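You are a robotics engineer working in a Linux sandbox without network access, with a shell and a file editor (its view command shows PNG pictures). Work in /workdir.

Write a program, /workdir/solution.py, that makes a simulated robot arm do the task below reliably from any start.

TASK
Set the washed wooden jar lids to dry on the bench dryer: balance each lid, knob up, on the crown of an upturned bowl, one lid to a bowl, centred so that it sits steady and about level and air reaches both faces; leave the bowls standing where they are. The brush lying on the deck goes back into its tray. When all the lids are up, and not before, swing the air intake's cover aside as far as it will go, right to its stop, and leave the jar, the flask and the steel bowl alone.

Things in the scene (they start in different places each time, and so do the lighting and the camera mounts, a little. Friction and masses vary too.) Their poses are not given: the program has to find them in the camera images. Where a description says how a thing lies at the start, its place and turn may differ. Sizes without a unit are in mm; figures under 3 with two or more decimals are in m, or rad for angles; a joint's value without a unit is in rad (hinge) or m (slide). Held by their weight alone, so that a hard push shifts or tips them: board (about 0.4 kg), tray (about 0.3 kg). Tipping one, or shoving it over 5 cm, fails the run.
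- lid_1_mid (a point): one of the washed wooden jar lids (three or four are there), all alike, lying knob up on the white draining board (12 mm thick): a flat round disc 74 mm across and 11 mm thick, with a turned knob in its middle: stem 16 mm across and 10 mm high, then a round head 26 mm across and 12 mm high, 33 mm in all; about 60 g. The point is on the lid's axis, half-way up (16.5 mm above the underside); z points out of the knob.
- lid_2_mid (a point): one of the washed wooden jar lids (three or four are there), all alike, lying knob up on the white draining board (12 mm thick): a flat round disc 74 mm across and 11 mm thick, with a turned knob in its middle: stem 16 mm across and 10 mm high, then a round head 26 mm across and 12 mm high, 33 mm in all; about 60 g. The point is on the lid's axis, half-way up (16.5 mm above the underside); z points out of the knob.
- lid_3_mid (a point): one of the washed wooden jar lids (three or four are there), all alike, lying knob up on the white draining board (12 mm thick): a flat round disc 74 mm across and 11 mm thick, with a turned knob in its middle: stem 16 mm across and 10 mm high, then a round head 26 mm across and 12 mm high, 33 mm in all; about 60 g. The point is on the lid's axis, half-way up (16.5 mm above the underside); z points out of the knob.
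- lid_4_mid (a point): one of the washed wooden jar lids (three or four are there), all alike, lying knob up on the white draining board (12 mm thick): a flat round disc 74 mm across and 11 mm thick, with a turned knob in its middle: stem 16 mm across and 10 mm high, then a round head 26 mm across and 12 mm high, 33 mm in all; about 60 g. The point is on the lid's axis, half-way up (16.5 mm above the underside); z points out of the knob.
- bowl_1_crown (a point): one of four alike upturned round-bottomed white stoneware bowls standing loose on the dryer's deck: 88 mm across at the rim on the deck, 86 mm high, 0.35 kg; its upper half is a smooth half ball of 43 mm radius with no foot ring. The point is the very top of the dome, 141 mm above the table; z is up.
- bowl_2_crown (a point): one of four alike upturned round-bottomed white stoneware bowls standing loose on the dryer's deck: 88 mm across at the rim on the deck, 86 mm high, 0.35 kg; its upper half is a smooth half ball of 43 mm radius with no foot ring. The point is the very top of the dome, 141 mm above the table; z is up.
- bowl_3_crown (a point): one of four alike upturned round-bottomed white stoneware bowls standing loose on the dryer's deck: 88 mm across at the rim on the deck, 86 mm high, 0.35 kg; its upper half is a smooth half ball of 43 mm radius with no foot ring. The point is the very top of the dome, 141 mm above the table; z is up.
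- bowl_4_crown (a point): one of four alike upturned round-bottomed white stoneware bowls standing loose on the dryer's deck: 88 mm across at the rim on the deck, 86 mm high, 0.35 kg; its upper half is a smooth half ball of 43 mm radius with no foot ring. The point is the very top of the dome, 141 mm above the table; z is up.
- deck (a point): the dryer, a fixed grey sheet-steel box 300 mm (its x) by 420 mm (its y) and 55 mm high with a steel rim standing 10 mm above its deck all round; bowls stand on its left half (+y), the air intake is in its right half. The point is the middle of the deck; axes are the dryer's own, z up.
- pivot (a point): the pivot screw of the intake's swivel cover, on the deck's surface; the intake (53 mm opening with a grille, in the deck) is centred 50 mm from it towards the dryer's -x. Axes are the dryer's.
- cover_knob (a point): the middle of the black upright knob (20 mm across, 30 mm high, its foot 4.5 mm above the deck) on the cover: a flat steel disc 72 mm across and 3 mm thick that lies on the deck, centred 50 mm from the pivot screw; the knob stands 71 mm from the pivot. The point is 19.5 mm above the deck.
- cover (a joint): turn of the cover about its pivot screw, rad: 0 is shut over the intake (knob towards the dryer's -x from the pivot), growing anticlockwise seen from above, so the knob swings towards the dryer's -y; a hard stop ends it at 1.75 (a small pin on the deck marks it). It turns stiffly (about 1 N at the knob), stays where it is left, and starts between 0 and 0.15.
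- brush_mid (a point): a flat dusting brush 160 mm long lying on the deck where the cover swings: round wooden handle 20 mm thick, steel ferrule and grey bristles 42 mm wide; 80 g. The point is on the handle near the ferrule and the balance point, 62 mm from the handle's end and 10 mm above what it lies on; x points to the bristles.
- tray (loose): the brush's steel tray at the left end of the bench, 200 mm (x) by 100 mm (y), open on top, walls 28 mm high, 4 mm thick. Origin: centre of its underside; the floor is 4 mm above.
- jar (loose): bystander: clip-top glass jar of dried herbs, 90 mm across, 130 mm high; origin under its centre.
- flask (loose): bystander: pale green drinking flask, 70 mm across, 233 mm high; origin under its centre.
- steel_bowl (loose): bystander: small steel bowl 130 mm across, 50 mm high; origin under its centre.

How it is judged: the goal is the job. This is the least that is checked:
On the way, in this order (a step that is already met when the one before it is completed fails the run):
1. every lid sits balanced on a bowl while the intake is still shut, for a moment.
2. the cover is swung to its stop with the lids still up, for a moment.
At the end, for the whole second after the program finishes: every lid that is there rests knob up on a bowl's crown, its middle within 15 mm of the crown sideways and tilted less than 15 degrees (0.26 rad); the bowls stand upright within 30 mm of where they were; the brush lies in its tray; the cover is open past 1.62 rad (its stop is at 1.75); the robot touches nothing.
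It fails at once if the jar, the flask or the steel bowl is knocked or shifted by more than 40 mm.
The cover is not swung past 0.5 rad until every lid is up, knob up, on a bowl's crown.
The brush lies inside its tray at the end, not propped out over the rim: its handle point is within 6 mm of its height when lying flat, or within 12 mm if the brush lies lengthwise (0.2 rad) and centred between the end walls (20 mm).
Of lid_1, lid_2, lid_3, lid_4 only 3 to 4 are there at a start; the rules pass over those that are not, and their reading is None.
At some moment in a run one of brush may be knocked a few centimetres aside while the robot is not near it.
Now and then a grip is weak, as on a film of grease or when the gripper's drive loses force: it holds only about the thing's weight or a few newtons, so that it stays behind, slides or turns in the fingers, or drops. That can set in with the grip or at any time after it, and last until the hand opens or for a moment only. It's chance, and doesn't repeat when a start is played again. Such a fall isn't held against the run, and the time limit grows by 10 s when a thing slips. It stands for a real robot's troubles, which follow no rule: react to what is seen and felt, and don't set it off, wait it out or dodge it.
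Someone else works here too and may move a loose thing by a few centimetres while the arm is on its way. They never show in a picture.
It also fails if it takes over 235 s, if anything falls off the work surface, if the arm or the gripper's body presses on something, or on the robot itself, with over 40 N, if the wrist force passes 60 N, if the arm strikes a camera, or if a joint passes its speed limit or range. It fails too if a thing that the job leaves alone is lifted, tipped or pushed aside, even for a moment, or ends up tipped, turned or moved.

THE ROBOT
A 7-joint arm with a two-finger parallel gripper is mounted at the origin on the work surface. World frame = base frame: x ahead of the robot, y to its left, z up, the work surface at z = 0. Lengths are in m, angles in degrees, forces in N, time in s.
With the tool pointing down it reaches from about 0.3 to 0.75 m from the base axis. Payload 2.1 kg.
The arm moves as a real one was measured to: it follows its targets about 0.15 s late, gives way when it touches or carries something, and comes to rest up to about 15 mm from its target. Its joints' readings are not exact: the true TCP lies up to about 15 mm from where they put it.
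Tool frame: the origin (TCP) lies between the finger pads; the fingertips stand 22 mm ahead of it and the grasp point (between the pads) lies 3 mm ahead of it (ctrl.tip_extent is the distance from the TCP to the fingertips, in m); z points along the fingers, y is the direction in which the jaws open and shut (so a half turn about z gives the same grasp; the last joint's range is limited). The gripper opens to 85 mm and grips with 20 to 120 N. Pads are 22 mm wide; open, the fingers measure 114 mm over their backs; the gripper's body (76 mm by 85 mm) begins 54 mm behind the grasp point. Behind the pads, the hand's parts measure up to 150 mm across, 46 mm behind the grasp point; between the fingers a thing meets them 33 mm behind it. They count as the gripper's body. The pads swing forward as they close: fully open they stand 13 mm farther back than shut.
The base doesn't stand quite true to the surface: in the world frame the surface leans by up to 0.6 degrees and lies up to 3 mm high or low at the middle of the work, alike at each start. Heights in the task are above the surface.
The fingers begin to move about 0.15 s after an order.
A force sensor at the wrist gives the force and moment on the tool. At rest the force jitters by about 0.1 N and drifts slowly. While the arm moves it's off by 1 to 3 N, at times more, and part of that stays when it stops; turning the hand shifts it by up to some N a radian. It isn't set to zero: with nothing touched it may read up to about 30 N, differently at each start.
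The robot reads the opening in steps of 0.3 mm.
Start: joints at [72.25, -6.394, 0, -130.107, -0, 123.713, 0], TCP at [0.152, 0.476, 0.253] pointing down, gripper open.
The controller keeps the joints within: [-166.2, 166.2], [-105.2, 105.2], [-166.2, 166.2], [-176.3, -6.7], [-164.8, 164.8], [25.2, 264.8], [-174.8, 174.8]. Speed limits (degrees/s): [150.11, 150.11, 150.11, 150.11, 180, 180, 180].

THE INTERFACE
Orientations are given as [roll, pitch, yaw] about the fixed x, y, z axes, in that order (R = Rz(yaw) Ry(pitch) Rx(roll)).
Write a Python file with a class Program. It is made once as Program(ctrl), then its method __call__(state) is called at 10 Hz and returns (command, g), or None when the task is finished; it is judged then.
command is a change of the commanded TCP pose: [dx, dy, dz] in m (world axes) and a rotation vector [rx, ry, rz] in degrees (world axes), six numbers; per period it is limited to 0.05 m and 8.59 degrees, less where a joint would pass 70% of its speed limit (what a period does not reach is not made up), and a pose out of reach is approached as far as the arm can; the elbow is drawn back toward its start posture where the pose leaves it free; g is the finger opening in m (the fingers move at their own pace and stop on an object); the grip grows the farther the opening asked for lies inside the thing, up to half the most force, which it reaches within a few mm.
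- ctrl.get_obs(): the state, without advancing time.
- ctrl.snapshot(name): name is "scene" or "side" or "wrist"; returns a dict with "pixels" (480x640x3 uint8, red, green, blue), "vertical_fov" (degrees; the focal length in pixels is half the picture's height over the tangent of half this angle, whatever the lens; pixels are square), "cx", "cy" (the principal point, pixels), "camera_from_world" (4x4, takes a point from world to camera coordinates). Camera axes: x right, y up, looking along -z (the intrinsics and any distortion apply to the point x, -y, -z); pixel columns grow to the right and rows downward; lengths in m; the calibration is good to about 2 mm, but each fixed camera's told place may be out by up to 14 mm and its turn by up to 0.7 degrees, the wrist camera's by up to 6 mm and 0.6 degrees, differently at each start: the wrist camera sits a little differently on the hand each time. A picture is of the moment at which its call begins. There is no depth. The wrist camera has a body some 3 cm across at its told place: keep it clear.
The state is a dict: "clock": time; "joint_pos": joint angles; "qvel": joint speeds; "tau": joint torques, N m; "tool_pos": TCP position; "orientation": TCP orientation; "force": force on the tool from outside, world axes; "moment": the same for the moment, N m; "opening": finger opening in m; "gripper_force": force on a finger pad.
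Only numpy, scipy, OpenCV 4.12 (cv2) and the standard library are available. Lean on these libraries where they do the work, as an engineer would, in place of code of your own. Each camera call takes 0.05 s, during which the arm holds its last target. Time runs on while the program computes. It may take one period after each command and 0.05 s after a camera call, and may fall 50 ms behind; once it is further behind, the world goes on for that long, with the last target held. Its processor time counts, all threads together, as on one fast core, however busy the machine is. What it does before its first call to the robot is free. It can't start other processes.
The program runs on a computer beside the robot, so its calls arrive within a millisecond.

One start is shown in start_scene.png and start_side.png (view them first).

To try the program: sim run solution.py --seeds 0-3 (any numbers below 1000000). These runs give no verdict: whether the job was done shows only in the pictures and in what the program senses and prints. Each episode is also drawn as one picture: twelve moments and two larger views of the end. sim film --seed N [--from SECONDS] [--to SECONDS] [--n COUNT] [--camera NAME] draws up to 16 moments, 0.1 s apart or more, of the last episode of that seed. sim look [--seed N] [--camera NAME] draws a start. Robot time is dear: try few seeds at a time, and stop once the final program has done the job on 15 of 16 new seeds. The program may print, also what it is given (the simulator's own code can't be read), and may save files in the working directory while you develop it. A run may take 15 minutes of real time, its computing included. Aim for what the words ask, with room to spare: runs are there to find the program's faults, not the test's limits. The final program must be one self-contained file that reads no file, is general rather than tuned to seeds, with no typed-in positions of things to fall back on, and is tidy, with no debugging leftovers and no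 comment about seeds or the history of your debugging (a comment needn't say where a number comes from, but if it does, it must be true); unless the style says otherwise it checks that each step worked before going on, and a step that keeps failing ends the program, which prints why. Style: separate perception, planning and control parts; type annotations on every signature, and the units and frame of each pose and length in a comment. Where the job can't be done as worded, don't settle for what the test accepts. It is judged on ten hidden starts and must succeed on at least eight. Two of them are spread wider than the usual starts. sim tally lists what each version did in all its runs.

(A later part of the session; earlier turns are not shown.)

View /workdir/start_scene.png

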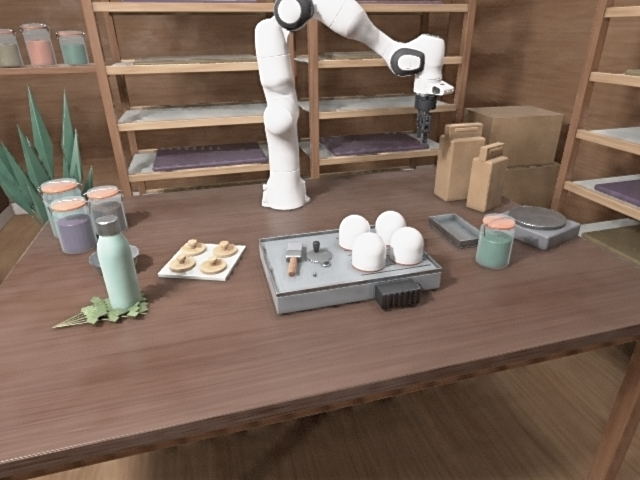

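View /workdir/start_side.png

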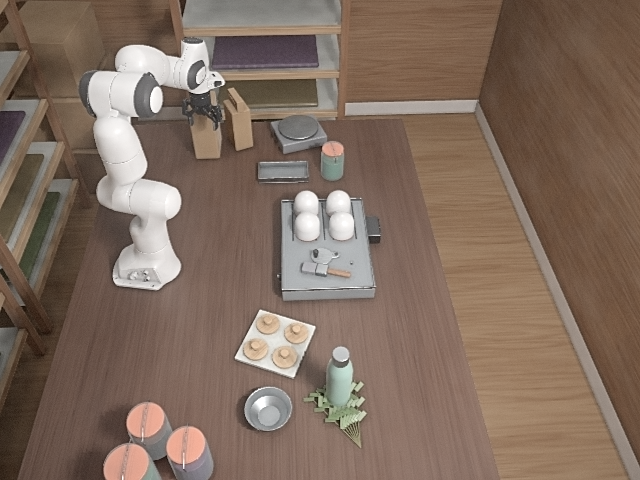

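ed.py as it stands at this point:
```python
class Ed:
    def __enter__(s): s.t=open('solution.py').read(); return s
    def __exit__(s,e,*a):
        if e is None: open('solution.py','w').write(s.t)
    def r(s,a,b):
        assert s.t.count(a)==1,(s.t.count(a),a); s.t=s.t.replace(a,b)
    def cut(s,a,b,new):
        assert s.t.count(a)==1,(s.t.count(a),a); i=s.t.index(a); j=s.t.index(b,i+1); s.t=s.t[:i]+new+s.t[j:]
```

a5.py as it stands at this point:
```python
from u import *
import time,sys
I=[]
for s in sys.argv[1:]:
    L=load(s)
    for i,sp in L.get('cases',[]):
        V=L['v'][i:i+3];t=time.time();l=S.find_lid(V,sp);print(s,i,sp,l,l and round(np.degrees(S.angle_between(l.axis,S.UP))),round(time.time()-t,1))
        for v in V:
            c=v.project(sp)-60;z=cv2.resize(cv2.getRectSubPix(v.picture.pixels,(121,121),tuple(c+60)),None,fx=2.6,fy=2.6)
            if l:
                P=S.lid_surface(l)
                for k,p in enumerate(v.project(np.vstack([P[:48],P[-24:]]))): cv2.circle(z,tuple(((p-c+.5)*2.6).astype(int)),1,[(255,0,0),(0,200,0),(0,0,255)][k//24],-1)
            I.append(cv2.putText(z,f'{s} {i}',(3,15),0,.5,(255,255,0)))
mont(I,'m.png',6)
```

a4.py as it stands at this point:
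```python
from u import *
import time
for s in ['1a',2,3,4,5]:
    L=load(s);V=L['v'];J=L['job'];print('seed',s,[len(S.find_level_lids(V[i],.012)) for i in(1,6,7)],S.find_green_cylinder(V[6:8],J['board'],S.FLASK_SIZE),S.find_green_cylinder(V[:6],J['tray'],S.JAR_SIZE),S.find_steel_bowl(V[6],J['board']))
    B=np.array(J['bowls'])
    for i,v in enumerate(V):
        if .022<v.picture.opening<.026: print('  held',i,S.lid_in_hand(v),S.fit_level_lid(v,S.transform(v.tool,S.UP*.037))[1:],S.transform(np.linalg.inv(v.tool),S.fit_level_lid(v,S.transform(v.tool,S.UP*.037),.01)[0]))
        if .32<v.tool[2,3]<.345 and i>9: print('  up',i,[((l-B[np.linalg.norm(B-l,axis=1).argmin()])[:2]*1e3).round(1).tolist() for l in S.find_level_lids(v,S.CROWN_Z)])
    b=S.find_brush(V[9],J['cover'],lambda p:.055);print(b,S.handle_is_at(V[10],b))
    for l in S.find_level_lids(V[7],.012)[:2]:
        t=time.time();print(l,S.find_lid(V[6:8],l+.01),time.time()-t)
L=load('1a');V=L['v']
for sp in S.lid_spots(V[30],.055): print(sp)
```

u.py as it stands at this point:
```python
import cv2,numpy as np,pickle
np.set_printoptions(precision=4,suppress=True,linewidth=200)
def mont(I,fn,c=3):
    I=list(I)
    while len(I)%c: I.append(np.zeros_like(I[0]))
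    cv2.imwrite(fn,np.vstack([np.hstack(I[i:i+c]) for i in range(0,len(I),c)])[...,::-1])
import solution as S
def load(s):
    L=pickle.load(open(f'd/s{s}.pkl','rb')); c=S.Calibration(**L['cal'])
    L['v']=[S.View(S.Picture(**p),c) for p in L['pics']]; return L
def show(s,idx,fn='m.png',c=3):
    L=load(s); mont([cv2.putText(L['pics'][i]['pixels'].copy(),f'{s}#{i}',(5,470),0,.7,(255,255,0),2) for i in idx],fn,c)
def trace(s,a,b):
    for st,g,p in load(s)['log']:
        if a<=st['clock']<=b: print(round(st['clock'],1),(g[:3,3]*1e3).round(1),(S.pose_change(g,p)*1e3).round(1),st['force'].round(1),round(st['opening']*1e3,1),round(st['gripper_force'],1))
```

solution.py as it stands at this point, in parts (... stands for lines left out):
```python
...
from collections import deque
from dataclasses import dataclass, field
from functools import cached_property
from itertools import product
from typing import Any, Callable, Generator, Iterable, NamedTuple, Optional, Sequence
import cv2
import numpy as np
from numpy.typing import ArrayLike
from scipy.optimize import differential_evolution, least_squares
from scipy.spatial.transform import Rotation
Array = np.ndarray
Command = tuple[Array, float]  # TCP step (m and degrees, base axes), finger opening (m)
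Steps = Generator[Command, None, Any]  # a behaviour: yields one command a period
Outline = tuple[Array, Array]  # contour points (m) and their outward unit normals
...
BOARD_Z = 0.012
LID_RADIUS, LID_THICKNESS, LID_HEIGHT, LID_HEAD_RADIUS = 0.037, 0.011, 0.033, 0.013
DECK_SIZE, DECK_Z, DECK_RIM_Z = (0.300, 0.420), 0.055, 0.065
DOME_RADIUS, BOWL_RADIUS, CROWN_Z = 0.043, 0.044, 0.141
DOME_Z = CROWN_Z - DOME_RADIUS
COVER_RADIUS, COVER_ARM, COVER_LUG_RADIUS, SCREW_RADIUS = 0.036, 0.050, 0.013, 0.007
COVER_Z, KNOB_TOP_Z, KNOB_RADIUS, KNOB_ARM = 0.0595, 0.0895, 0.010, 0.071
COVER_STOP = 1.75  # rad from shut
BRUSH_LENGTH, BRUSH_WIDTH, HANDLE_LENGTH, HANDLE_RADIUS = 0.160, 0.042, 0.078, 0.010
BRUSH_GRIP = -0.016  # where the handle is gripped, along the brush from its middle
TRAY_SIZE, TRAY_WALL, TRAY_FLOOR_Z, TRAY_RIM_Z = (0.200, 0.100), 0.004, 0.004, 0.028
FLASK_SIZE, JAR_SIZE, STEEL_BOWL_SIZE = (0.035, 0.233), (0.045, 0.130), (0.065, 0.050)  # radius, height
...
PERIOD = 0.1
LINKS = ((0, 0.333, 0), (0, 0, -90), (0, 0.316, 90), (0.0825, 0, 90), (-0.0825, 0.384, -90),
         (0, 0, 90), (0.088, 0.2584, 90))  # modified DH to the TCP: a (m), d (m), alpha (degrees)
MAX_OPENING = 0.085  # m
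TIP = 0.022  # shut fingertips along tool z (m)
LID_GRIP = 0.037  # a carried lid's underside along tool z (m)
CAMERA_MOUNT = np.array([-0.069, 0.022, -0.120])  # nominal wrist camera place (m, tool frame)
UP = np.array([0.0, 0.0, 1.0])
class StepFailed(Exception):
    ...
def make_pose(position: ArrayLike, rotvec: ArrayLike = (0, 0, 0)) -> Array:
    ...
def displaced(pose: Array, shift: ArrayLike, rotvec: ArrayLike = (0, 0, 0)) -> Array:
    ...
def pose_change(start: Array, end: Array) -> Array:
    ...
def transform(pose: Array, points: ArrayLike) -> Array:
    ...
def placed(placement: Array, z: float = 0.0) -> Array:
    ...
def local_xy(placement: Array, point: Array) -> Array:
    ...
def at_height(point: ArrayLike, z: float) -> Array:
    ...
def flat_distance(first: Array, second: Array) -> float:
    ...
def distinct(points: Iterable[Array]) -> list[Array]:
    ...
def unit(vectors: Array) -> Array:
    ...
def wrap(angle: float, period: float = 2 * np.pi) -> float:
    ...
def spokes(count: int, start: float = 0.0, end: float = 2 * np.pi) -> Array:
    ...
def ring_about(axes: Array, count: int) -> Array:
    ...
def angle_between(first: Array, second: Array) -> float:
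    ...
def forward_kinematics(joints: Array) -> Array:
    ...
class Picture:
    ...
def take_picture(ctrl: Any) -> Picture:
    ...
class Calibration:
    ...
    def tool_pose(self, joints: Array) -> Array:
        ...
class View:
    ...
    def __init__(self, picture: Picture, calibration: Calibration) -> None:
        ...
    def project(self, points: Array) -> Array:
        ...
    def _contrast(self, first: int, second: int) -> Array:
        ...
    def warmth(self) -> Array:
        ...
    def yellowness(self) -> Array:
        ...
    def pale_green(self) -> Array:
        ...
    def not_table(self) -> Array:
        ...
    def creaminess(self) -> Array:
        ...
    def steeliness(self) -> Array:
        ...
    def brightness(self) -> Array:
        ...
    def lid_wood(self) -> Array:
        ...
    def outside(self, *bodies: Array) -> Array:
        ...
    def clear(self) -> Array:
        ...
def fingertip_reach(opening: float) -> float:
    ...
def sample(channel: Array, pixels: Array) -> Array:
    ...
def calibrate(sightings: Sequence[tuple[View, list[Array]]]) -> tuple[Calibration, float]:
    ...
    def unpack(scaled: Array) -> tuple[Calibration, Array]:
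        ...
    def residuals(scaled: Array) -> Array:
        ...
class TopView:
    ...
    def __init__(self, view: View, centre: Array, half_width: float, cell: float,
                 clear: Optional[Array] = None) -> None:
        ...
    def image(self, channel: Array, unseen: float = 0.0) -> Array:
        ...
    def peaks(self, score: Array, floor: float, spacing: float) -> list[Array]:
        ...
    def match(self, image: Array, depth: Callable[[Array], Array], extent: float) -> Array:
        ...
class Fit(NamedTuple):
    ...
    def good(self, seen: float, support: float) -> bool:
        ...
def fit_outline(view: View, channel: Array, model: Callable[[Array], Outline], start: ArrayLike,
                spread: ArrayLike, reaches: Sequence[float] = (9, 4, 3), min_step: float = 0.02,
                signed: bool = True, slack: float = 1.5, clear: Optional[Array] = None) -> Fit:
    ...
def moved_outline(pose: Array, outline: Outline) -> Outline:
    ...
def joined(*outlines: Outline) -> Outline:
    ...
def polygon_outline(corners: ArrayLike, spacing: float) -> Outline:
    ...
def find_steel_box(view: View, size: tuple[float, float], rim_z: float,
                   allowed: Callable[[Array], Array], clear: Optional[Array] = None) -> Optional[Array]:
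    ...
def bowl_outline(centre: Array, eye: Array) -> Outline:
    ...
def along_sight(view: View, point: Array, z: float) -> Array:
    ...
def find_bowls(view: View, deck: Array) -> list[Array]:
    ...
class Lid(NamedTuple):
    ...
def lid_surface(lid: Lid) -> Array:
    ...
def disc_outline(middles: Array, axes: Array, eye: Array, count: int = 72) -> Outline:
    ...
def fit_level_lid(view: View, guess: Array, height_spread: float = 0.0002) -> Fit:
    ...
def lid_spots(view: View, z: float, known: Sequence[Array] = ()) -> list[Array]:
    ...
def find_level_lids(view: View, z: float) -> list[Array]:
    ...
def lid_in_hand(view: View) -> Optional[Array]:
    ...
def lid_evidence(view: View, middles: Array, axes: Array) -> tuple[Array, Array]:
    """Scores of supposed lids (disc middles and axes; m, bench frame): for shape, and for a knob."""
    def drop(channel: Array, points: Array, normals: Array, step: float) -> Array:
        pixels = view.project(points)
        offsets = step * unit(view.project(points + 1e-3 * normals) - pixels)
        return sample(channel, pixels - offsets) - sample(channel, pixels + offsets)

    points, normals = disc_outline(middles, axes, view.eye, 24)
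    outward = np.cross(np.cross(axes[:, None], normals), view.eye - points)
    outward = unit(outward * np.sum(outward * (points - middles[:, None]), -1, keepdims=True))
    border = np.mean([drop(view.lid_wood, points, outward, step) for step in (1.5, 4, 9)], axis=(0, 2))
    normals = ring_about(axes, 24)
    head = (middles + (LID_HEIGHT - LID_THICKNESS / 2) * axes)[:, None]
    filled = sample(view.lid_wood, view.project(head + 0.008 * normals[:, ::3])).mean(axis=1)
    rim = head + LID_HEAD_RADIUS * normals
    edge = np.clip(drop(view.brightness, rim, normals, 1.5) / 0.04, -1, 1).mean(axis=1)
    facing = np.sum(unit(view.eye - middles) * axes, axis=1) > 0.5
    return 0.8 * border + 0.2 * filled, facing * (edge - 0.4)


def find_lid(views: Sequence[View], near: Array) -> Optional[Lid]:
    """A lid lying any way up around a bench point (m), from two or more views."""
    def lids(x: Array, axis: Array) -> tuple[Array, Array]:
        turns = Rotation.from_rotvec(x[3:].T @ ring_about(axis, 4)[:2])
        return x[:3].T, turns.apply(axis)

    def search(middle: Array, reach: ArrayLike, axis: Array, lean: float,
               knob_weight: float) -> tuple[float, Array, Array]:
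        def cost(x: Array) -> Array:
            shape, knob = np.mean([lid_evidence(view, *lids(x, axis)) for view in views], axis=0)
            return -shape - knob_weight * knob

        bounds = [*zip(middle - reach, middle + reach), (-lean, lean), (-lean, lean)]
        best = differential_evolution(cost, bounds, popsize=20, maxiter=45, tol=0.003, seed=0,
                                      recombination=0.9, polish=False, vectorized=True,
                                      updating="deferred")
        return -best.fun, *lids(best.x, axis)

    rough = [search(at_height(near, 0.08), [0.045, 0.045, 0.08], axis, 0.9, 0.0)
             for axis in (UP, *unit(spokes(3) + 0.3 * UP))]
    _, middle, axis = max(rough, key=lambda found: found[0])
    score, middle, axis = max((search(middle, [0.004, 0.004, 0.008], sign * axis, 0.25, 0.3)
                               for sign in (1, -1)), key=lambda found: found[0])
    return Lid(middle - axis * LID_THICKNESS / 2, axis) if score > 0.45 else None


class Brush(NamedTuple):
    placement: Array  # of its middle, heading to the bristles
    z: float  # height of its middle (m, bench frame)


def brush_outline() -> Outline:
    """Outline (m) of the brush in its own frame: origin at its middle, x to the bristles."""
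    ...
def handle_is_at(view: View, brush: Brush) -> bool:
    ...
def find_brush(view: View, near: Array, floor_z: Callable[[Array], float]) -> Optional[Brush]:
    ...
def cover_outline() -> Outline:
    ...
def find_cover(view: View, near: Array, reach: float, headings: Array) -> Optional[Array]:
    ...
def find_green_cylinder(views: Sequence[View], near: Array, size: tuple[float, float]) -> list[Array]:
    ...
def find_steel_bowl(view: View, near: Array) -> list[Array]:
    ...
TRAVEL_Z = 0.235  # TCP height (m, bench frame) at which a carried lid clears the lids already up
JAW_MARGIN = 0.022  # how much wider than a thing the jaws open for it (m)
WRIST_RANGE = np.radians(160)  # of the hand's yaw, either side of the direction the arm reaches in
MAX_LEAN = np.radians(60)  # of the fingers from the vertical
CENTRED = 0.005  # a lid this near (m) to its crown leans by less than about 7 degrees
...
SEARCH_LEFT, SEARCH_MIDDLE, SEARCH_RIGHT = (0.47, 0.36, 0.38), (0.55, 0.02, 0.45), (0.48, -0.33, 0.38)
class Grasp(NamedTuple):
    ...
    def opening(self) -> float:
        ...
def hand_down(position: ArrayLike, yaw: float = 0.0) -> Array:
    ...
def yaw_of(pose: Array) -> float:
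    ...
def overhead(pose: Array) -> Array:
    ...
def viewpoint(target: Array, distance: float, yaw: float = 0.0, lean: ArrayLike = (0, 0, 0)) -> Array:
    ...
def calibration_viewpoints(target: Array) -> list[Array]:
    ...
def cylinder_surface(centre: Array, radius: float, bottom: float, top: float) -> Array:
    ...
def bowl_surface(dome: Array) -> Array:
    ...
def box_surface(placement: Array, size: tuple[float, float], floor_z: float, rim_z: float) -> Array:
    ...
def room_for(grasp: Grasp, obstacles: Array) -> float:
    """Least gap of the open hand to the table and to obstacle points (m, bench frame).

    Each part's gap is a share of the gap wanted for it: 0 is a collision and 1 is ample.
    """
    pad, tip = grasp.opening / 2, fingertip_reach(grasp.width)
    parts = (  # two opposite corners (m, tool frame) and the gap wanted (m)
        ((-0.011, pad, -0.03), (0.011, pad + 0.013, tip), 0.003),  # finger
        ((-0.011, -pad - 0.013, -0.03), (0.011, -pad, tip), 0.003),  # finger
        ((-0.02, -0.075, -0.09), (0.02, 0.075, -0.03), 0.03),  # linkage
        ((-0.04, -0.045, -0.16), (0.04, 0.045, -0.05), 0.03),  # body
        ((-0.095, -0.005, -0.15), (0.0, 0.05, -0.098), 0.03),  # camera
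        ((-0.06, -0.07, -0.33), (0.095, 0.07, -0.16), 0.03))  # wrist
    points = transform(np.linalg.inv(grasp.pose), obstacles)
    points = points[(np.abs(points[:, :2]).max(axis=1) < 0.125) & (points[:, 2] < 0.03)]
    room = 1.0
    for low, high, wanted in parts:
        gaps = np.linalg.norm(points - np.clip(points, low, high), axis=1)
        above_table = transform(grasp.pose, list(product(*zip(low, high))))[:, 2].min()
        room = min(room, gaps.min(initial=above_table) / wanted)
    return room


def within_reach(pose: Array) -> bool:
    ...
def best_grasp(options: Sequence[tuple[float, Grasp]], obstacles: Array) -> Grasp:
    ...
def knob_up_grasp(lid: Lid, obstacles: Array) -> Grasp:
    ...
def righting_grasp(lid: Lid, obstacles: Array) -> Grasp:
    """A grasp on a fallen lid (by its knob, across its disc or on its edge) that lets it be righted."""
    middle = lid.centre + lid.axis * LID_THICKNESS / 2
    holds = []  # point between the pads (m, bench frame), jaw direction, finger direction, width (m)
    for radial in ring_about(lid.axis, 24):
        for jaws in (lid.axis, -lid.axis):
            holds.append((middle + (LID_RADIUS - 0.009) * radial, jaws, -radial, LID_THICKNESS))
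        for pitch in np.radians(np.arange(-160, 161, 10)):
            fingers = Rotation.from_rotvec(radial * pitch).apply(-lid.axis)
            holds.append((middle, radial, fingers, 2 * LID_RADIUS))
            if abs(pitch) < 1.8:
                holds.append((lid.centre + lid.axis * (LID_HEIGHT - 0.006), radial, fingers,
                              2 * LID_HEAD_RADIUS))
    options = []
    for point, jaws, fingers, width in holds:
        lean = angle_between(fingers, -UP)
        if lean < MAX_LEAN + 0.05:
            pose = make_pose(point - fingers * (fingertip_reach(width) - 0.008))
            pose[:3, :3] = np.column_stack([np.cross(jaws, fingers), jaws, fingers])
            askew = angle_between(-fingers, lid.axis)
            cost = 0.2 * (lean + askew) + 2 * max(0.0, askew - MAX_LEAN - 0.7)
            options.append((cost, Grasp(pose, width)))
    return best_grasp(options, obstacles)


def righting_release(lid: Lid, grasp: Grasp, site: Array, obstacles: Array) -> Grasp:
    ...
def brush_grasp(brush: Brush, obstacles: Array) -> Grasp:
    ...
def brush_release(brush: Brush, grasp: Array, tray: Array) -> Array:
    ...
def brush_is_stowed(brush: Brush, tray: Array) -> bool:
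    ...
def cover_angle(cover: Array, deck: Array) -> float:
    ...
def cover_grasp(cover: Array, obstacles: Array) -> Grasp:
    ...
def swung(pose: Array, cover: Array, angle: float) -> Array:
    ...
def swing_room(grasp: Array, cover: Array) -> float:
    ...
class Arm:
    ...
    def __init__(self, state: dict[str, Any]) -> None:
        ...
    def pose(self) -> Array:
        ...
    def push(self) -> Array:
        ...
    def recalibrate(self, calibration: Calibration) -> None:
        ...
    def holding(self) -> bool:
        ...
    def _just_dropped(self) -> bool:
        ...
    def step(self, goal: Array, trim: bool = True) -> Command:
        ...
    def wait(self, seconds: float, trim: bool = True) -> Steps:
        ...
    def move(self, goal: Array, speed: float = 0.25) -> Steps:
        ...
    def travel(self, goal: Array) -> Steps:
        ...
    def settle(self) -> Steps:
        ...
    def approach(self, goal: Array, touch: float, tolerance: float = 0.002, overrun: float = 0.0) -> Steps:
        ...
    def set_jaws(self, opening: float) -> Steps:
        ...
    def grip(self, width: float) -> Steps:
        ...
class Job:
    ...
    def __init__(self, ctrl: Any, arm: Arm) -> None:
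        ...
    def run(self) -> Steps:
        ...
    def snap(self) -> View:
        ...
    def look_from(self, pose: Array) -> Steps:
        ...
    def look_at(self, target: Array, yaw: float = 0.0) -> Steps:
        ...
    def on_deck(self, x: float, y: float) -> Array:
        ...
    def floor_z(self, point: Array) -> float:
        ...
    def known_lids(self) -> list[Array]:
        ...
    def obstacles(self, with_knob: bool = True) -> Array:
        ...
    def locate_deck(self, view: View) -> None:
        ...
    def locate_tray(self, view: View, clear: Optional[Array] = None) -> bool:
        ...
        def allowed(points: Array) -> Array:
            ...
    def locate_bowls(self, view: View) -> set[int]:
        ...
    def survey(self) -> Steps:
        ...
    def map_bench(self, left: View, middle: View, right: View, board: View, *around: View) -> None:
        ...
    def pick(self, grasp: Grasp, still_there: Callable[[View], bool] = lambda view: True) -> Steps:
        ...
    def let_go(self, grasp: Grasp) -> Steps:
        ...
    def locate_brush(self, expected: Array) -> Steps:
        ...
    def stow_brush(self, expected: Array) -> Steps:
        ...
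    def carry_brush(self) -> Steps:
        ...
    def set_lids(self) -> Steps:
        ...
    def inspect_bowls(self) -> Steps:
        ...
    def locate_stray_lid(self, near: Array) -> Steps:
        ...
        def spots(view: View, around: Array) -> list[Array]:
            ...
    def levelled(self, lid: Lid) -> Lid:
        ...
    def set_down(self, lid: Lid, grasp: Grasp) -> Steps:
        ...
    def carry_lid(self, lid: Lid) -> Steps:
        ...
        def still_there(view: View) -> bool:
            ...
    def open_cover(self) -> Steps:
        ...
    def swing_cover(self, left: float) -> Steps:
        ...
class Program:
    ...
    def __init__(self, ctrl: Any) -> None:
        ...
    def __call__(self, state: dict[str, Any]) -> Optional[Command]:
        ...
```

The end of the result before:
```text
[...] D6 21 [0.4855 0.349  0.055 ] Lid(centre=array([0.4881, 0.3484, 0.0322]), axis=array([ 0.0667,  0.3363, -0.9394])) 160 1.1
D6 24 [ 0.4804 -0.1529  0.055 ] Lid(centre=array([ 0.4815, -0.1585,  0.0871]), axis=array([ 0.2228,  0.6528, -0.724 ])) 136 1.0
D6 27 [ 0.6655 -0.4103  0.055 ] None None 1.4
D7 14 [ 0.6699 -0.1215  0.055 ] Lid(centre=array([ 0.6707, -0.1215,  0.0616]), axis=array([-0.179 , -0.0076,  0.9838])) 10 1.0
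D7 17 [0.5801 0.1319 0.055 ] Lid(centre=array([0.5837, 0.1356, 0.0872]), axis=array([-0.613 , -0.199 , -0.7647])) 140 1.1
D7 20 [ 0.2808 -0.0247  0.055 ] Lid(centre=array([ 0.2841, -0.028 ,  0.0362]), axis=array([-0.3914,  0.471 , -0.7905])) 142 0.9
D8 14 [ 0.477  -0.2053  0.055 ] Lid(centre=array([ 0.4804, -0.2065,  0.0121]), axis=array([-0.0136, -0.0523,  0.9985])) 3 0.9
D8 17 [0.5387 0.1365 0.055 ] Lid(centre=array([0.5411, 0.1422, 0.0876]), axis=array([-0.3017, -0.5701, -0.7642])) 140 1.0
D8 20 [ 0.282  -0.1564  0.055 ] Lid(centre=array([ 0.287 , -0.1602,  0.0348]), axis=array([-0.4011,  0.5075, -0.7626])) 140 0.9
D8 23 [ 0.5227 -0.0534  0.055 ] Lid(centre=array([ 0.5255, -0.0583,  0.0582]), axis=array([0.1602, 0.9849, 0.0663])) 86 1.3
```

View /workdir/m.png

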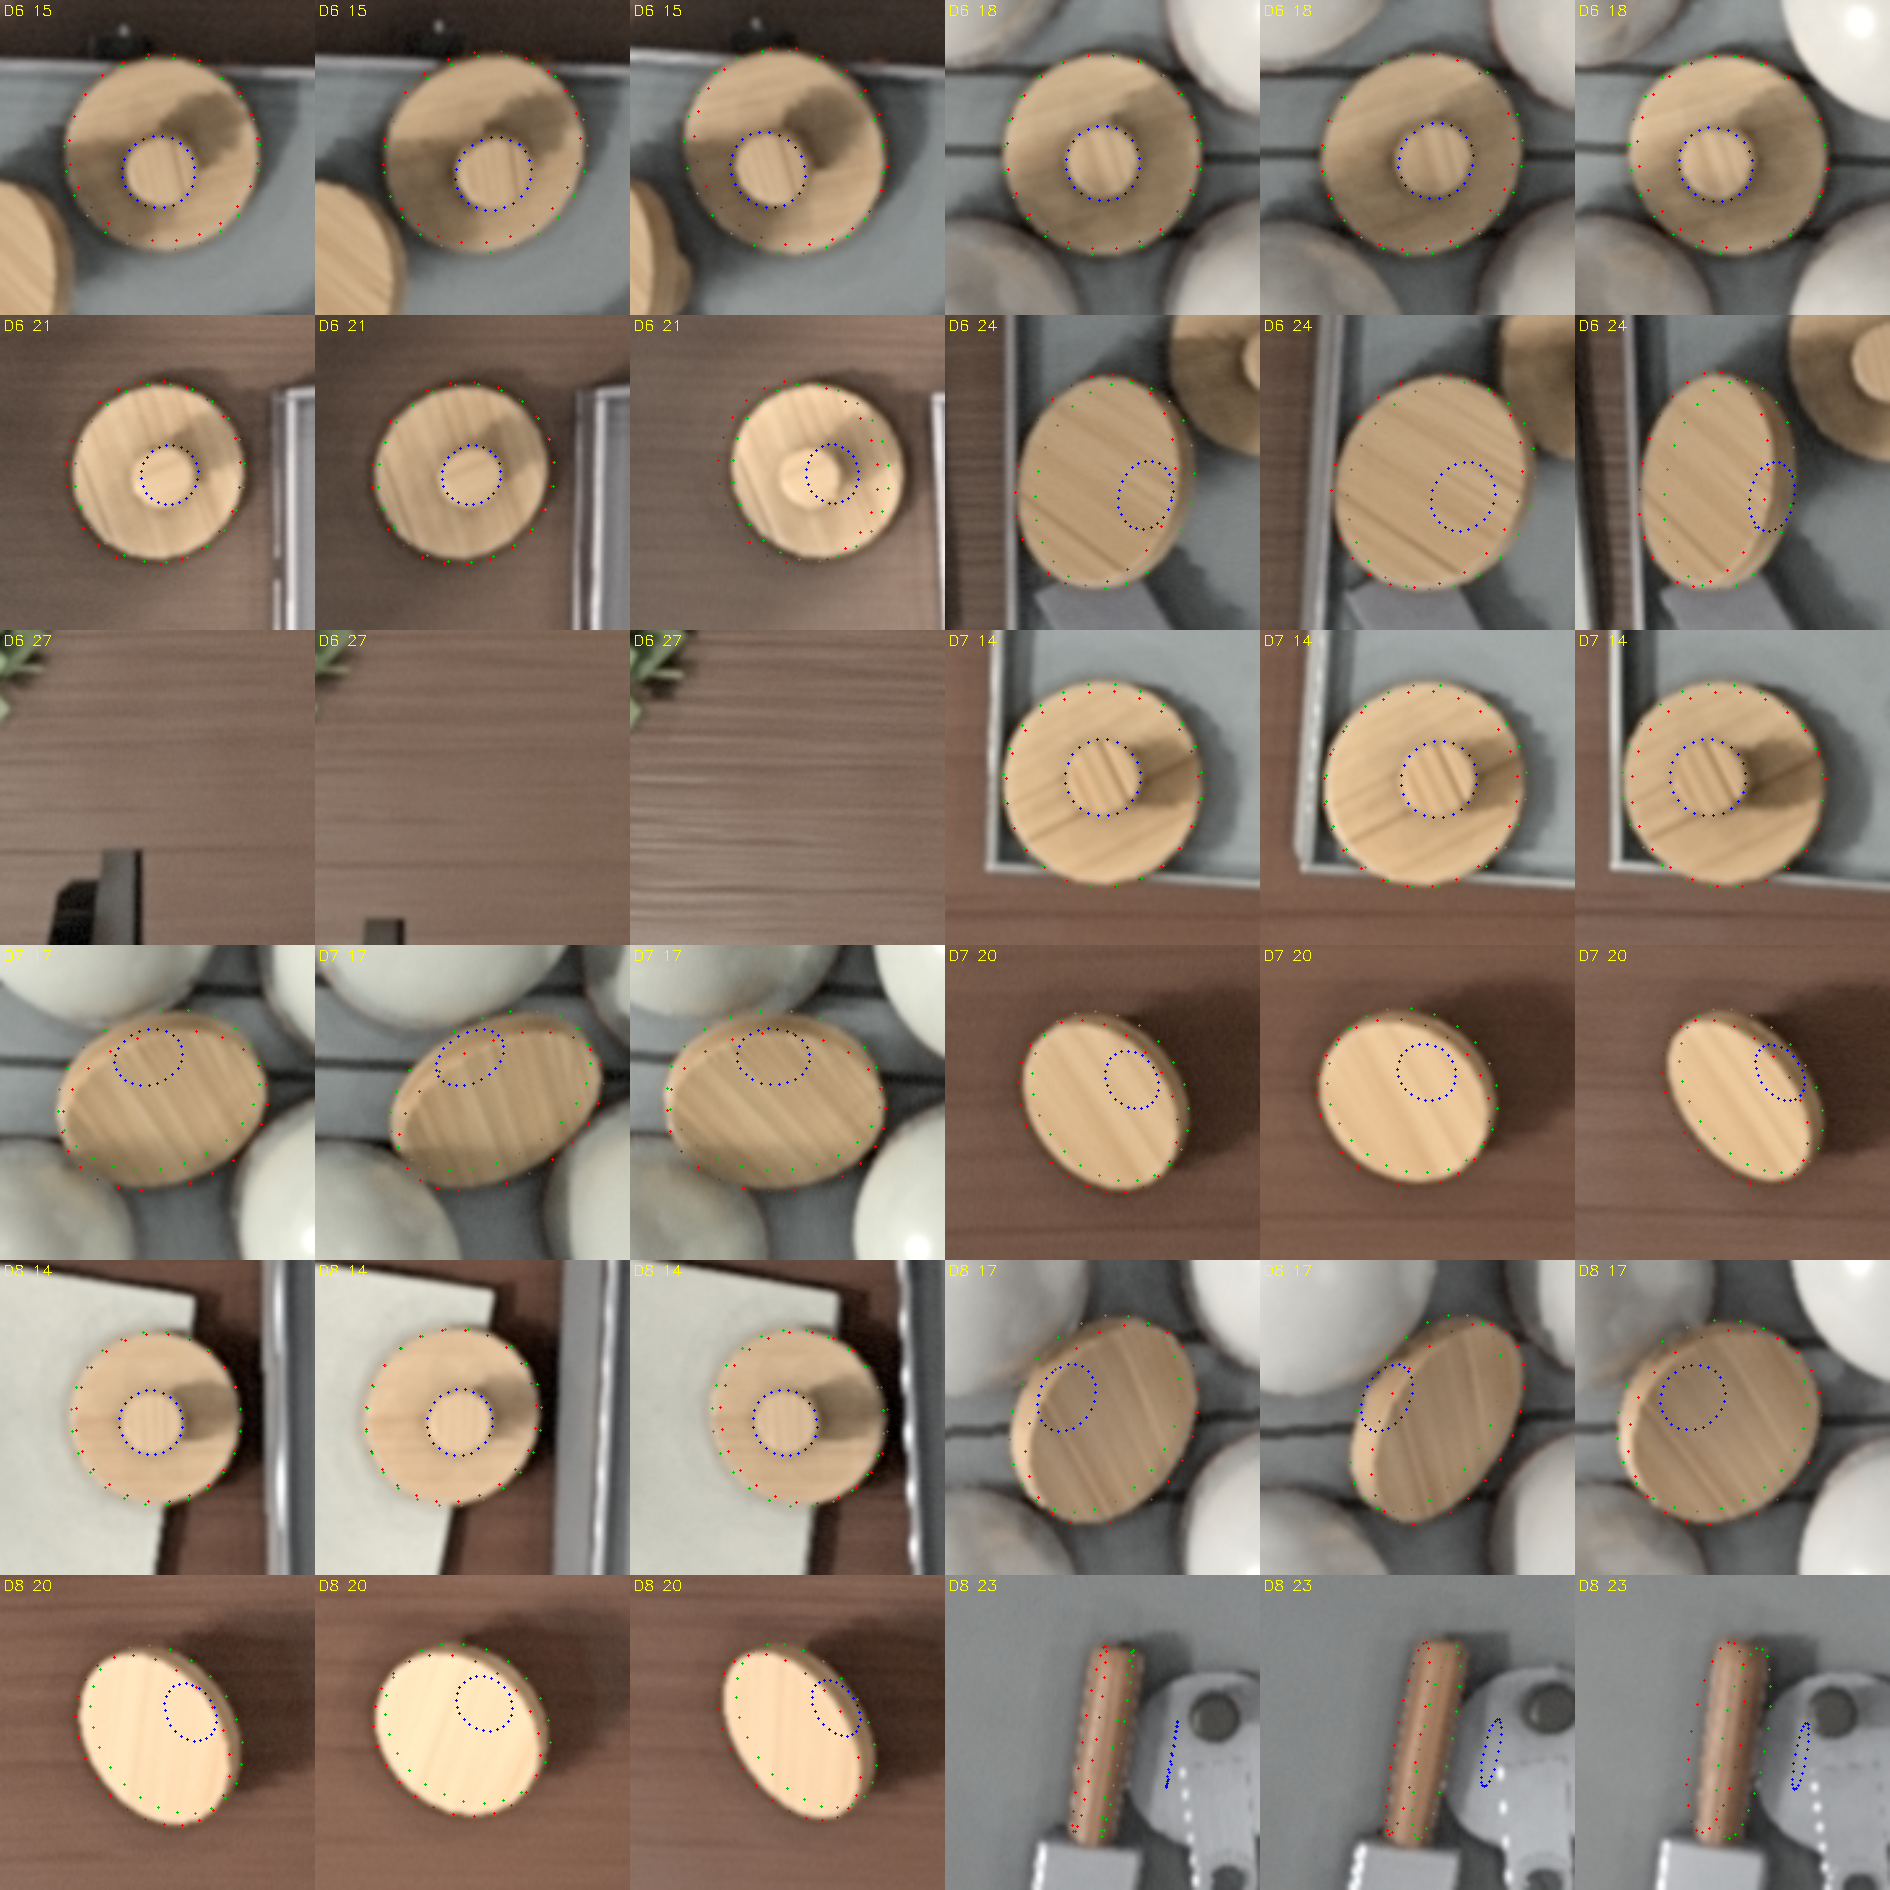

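```bash
cd /workdir; python3 - <<'E'
from ed import Ed
with Ed() as e:
    e.cut("    rough = [search(","class Brush(",'''    start, reach = at_height(near, 0.07), np.array([0.04, 0.04, 0.09])
    level = search(start, reach, UP, 0.02, 0.0)
    leaning = max((search(start, reach, axis, 0.9, 0.0) for axis in (UP, *unit(spokes(3) + 0.3 * UP))),
                  key=lambda found: found[0])
    score, middle, axis = max((search(middle, [0.004, 0.004, 0.008], sign * axis, 0.2, 0.3)
                               for _, middle, axis in (level, leaning) for sign in (1, -1)),
                              key=lambda found: found[0])
    return Lid(middle - axis * LID_THICKNESS / 2, axis) if score > 0.4 else None


''')
    e.r("return 0.8 * border + 0.2 * filled, facing * (edge - 0.4)","return border * (0.4 + 0.6 * filled), facing * (edge - 0.3)")
    e.cut("        ((-0.02, -0.075, -0.09)","        ((-0.095","""        ((-0.02, -pad - 0.02, -0.09), (0.02, pad + 0.02, -0.03), 0.03),  # inner links
        ((-0.015, -0.072, -0.09), (0.015, 0.072, -0.038), 0.03),  # outer links
        ((-0.038, -0.025, -0.16), (0.038, 0.025, -0.051), 0.03),  # round body
        ((-0.027, -0.043, -0.16), (0.027, 0.043, -0.051), 0.03),  # round body
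""")
    e.r("    for point, jaws, fingers, width in holds:\n","    for (point, jaws, fingers, width), depth in product(holds, (0.009, 0.003)):\n")
    e.r("(fingertip_reach(width) - 0.008))","(fingertip_reach(width) - depth))")
    e.r("askew - MAX_LEAN - 0.7)\n","askew - MAX_LEAN - 0.7) - 60 * depth\n")
E
python3 a5.py D6 D7 D8 | cut -c1-170; python3 a4.py | grep Lid
cat > a6.py <<'E'
from u import *
import time,sys
for s in sys.argv[1:]:
    L=load(s);J=S.Job(None,None);J.__dict__.update(L['job'])
    for i,sp in L['cases']:
        l=S.find_lid(L['v'][i:i+3],sp)
        if not l: continue
        for J.capped in (set(),{0,1}):
            O=J.obstacles();t=time.time()
            try:
                g=S.righting_grasp(l,O);r=S.righting_release(l,g,J.on_deck(-.076,-.145),O)
                print(s,i,l.centre,round(np.degrees(S.angle_between(l.axis,S.UP))),'w',g.width,'dir',g.pose[:3,2].round(2),'room %.2f'%S.room_for(g,O),'rel',r.pose[:3,2].round(2),'room %.2f'%S.room_for(r,O),'resid',round(np.degrees(S.angle_between(r.pose[:3,:3]@g.pose[:3,:3].T@l.axis,S.UP))),round(time.time()-t,1))
            except S.StepFailed as x: print(s,i,l,x,round(time.time()-t,1))
E
python3 a6.py D6 D7 D8
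```

```text
D6 15 [ 0.4391 -0.0933  0.055 ] Lid(centre=array([ 0.4364, -0.0911,  0.0596]), axis=array([ 0.1687, -0.0594,  0.9839])) 10 1.3
D6 18 [0.5607 0.1033 0.055 ] Lid(centre=array([0.5598, 0.1038, 0.055 ]), axis=array([ 0.0209, -0.0251,  0.9995])) 2 1.2
D6 21 [0.4855 0.349  0.055 ] Lid(centre=array([0.4868, 0.3516, 0.0125]), axis=array([ 0.0614, -0.0004,  0.9981])) 4 1.5
D6 24 [ 0.4804 -0.1529  0.055 ] Lid(centre=array([ 0.4816, -0.1586,  0.087 ]), axis=array([ 0.2238,  0.6548, -0.7219])) 136 1.4
D6 27 [ 0.6655 -0.4103  0.055 ] None None 2.0
D7 14 [ 0.6699 -0.1215  0.055 ] Lid(centre=array([ 0.6706, -0.1214,  0.0619]), axis=array([-0.1778, -0.0073,  0.984 ])) 10 1.2
D7 17 [0.5801 0.1319 0.055 ] Lid(centre=array([0.5835, 0.1356, 0.0877]), axis=array([-0.6153, -0.1985, -0.7629])) 140 1.5
D7 20 [ 0.2808 -0.0247  0.055 ] Lid(centre=array([ 0.2841, -0.0279,  0.0365]), axis=array([-0.3886,  0.4758, -0.7891])) 142 1.2
D8 14 [ 0.477  -0.2053  0.055 ] Lid(centre=array([ 0.4799, -0.2067,  0.0123]), axis=array([ 0.0026, -0.0496,  0.9988])) 3 1.1
D8 17 [0.5387 0.1365 0.055 ] Lid(centre=array([0.5411, 0.1422, 0.0875]), axis=array([-0.3031, -0.5692, -0.7643])) 140 1.4
D8 20 [ 0.282  -0.1564  0.055 ] Lid(centre=array([ 0.2871, -0.1602,  0.035 ]), axis=array([-0.4085,  0.5125, -0.7553])) 139 1.3
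D8 23 [ 0.5227 -0.0534  0.055 ] None None 1.8
[ 0.4464 -0.3649  0.012 ] Lid(centre=array([ 0.4467, -0.3658,  0.0062]), axis=array([ 0.0039, -0.0122,  0.9999])) 0.6826341152191162
[ 0.4255 -0.276   0.012 ] Lid(centre=array([ 0.4252, -0.2761,  0.0061]), axis=array([-0.0197,  0.0127,  0.9997])) 0.834172248840332
[ 0.3225 -0.3872  0.012 ] Lid(centre=array([ 0.3224, -0.3872,  0.0119]), axis=array([ 0.0103, -0.0598,  0.9982])) 0.6914639472961426
[ 0.404  -0.4413  0.012 ] Lid(centre=array([ 0.4042, -0.4413,  0.0126]), axis=array([ 0.0152, -0.0495,  0.9987])) 0.7907028198242188
[ 0.339  -0.3736  0.012 ] Lid(centre=array([ 0.338 , -0.3741,  0.0113]), axis=array([ 0.0241, -0.0926,  0.9954])) 0.7794146537780762
[ 0.4508 -0.2924  0.012 ] Lid(centre=array([ 0.4511, -0.2925,  0.0094]), axis=array([-0.0029, -0.067 ,  0.9977])) 0.7277734279632568
[ 0.4454 -0.4118  0.012 ] Lid(centre=array([ 0.4459, -0.4112,  0.0104]), axis=array([-0.0122, -0.0903,  0.9958])) 0.7480721473693848
[ 0.4659 -0.3193  0.012 ] Lid(centre=array([ 0.4668, -0.3197,  0.0079]), axis=array([-0.0129, -0.0444,  0.9989])) 0.7461791038513184
[ 0.4293 -0.3861  0.012 ] Lid(centre=array([ 0.4301, -0.3874,  0.0061]), axis=array([-0.0812, -0.0511,  0.9954])) 0.8365435600280762
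[ 0.3679 -0.2653  0.012 ] Lid(centre=array([ 0.3679, -0.2652,  0.006 ]), axis=array([-0.0581, -0.072 ,  0.9957])) 0.77829909324646
D6 15 [ 0.4364 -0.0911  0.0596] 10 w 0.026 dir [-0.17  0.06 -0.98] room 1.00 rel [ 0. -0. -1.] room 1.00 resid 0 0.1
D6 15 [ 0.4364 -0.0911  0.0596] 10 w 0.026 dir [-0.17  0.06 -0.98] room 1.00 rel [ 0. -0. -1.] room 1.00 resid 0 0.1
D6 18 [0.5598 0.1038 0.055 ] 2 w 0.026 dir [-0.02  0.03 -1.  ] room 0.27 rel [ 0. -0. -1.] room 1.00 resid 0 0.6
D6 18 [0.5598 0.1038 0.055 ] 2 w 0.026 dir [-0.02  0.03 -1.  ] room 0.20 rel [ 0. -0. -1.] room 1.00 resid 0 0.7
D6 21 Lid(centre=array([0.4868, 0.3516, 0.0125]), axis=array([ 0.0614, -0.0004,  0.9981])) the hand has no room to work at [ 0.478 -0.125  0.066] m 0.1
D6 21 Lid(centre=array([0.4868, 0.3516, 0.0125]), axis=array([ 0.0614, -0.0004,  0.9981])) the hand has no room to work at [ 0.478 -0.125  0.066] m 0.1
D6 24 [ 0.4816 -0.1586  0.087 ] 136 w 0.074 dir [-0.32 -0.51 -0.8 ] room 0.92 rel [ 0.75  0.43 -0.5 ] room 0.50 resid 40 0.1
D6 24 [ 0.4816 -0.1586  0.087 ] 136 w 0.074 dir [-0.32 -0.51 -0.8 ] room 0.92 rel [ 0.75  0.43 -0.5 ] room 0.50 resid 40 0.1
D7 14 [ 0.6706 -0.1214  0.0619] 10 w 0.026 dir [ 0.18  0.01 -0.98] room 1.00 rel [ 0. -0. -1.] room 1.00 resid 0 0.1
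D7 14 [ 0.6706 -0.1214  0.0619] 10 w 0.026 dir [ 0.18  0.01 -0.98] room 1.00 rel [ 0. -0. -1.] room 1.00 resid 0 0.1
D7 17 Lid(centre=array([0.5835, 0.1356, 0.0877]), axis=array([-0.6153, -0.1985, -0.7629])) the hand has no room to work at [0.581 0.136 0.087] m 0.2
D7 17 Lid(centre=array([0.5835, 0.1356, 0.0877]), axis=array([-0.6153, -0.1985, -0.7629])) the hand has no room to work at [0.581 0.136 0.087] m 0.3
D7 20 [ 0.2841 -0.0279  0.0365] 142 w 0.074 dir [-0.08 -0.47 -0.88] room 1.00 rel [-0.84  0.22 -0.5 ] room 0.79 resid 60 0.1
D7 20 [ 0.2841 -0.0279  0.0365] 142 w 0.074 dir [-0.08 -0.47 -0.88] room 1.00 rel [-0.84  0.22 -0.5 ] room 0.79 resid 60 0.1
D8 14 [ 0.4799 -0.2067  0.0123] 3 w 0.026 dir [-0.    0.05 -1.  ] room 1.00 rel [-0.  0. -1.] room 1.00 resid 0 0.1
D8 14 [ 0.4799 -0.2067  0.0123] 3 w 0.026 dir [-0.    0.05 -1.  ] room 1.00 rel [-0.  0. -1.] room 1.00 resid 0 0.1
D8 17 Lid(centre=array([0.5411, 0.1422, 0.0875]), axis=array([-0.3031, -0.5692, -0.7643])) the hand has no room to work at [0.535 0.107 0.109] m 0.3
D8 17 Lid(centre=array([0.5411, 0.1422, 0.0875]), axis=array([-0.3031, -0.5692, -0.7643])) the hand has no room to work at [0.535 0.107 0.109] m 0.3
D8 20 [ 0.2871 -0.1602  0.035 ] 139 w 0.074 dir [-0.09 -0.42 -0.9 ] room 1.00 rel [ 0.75  0.43 -0.5 ] room 0.72 resid 60 0.1
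D8 20 [ 0.2871 -0.1602  0.035 ] 139 w 0.074 dir [-0.09 -0.42 -0.9 ] room 1.00 rel [ 0.75  0.43 -0.5 ] room 0.72 resid 60 0.1
```

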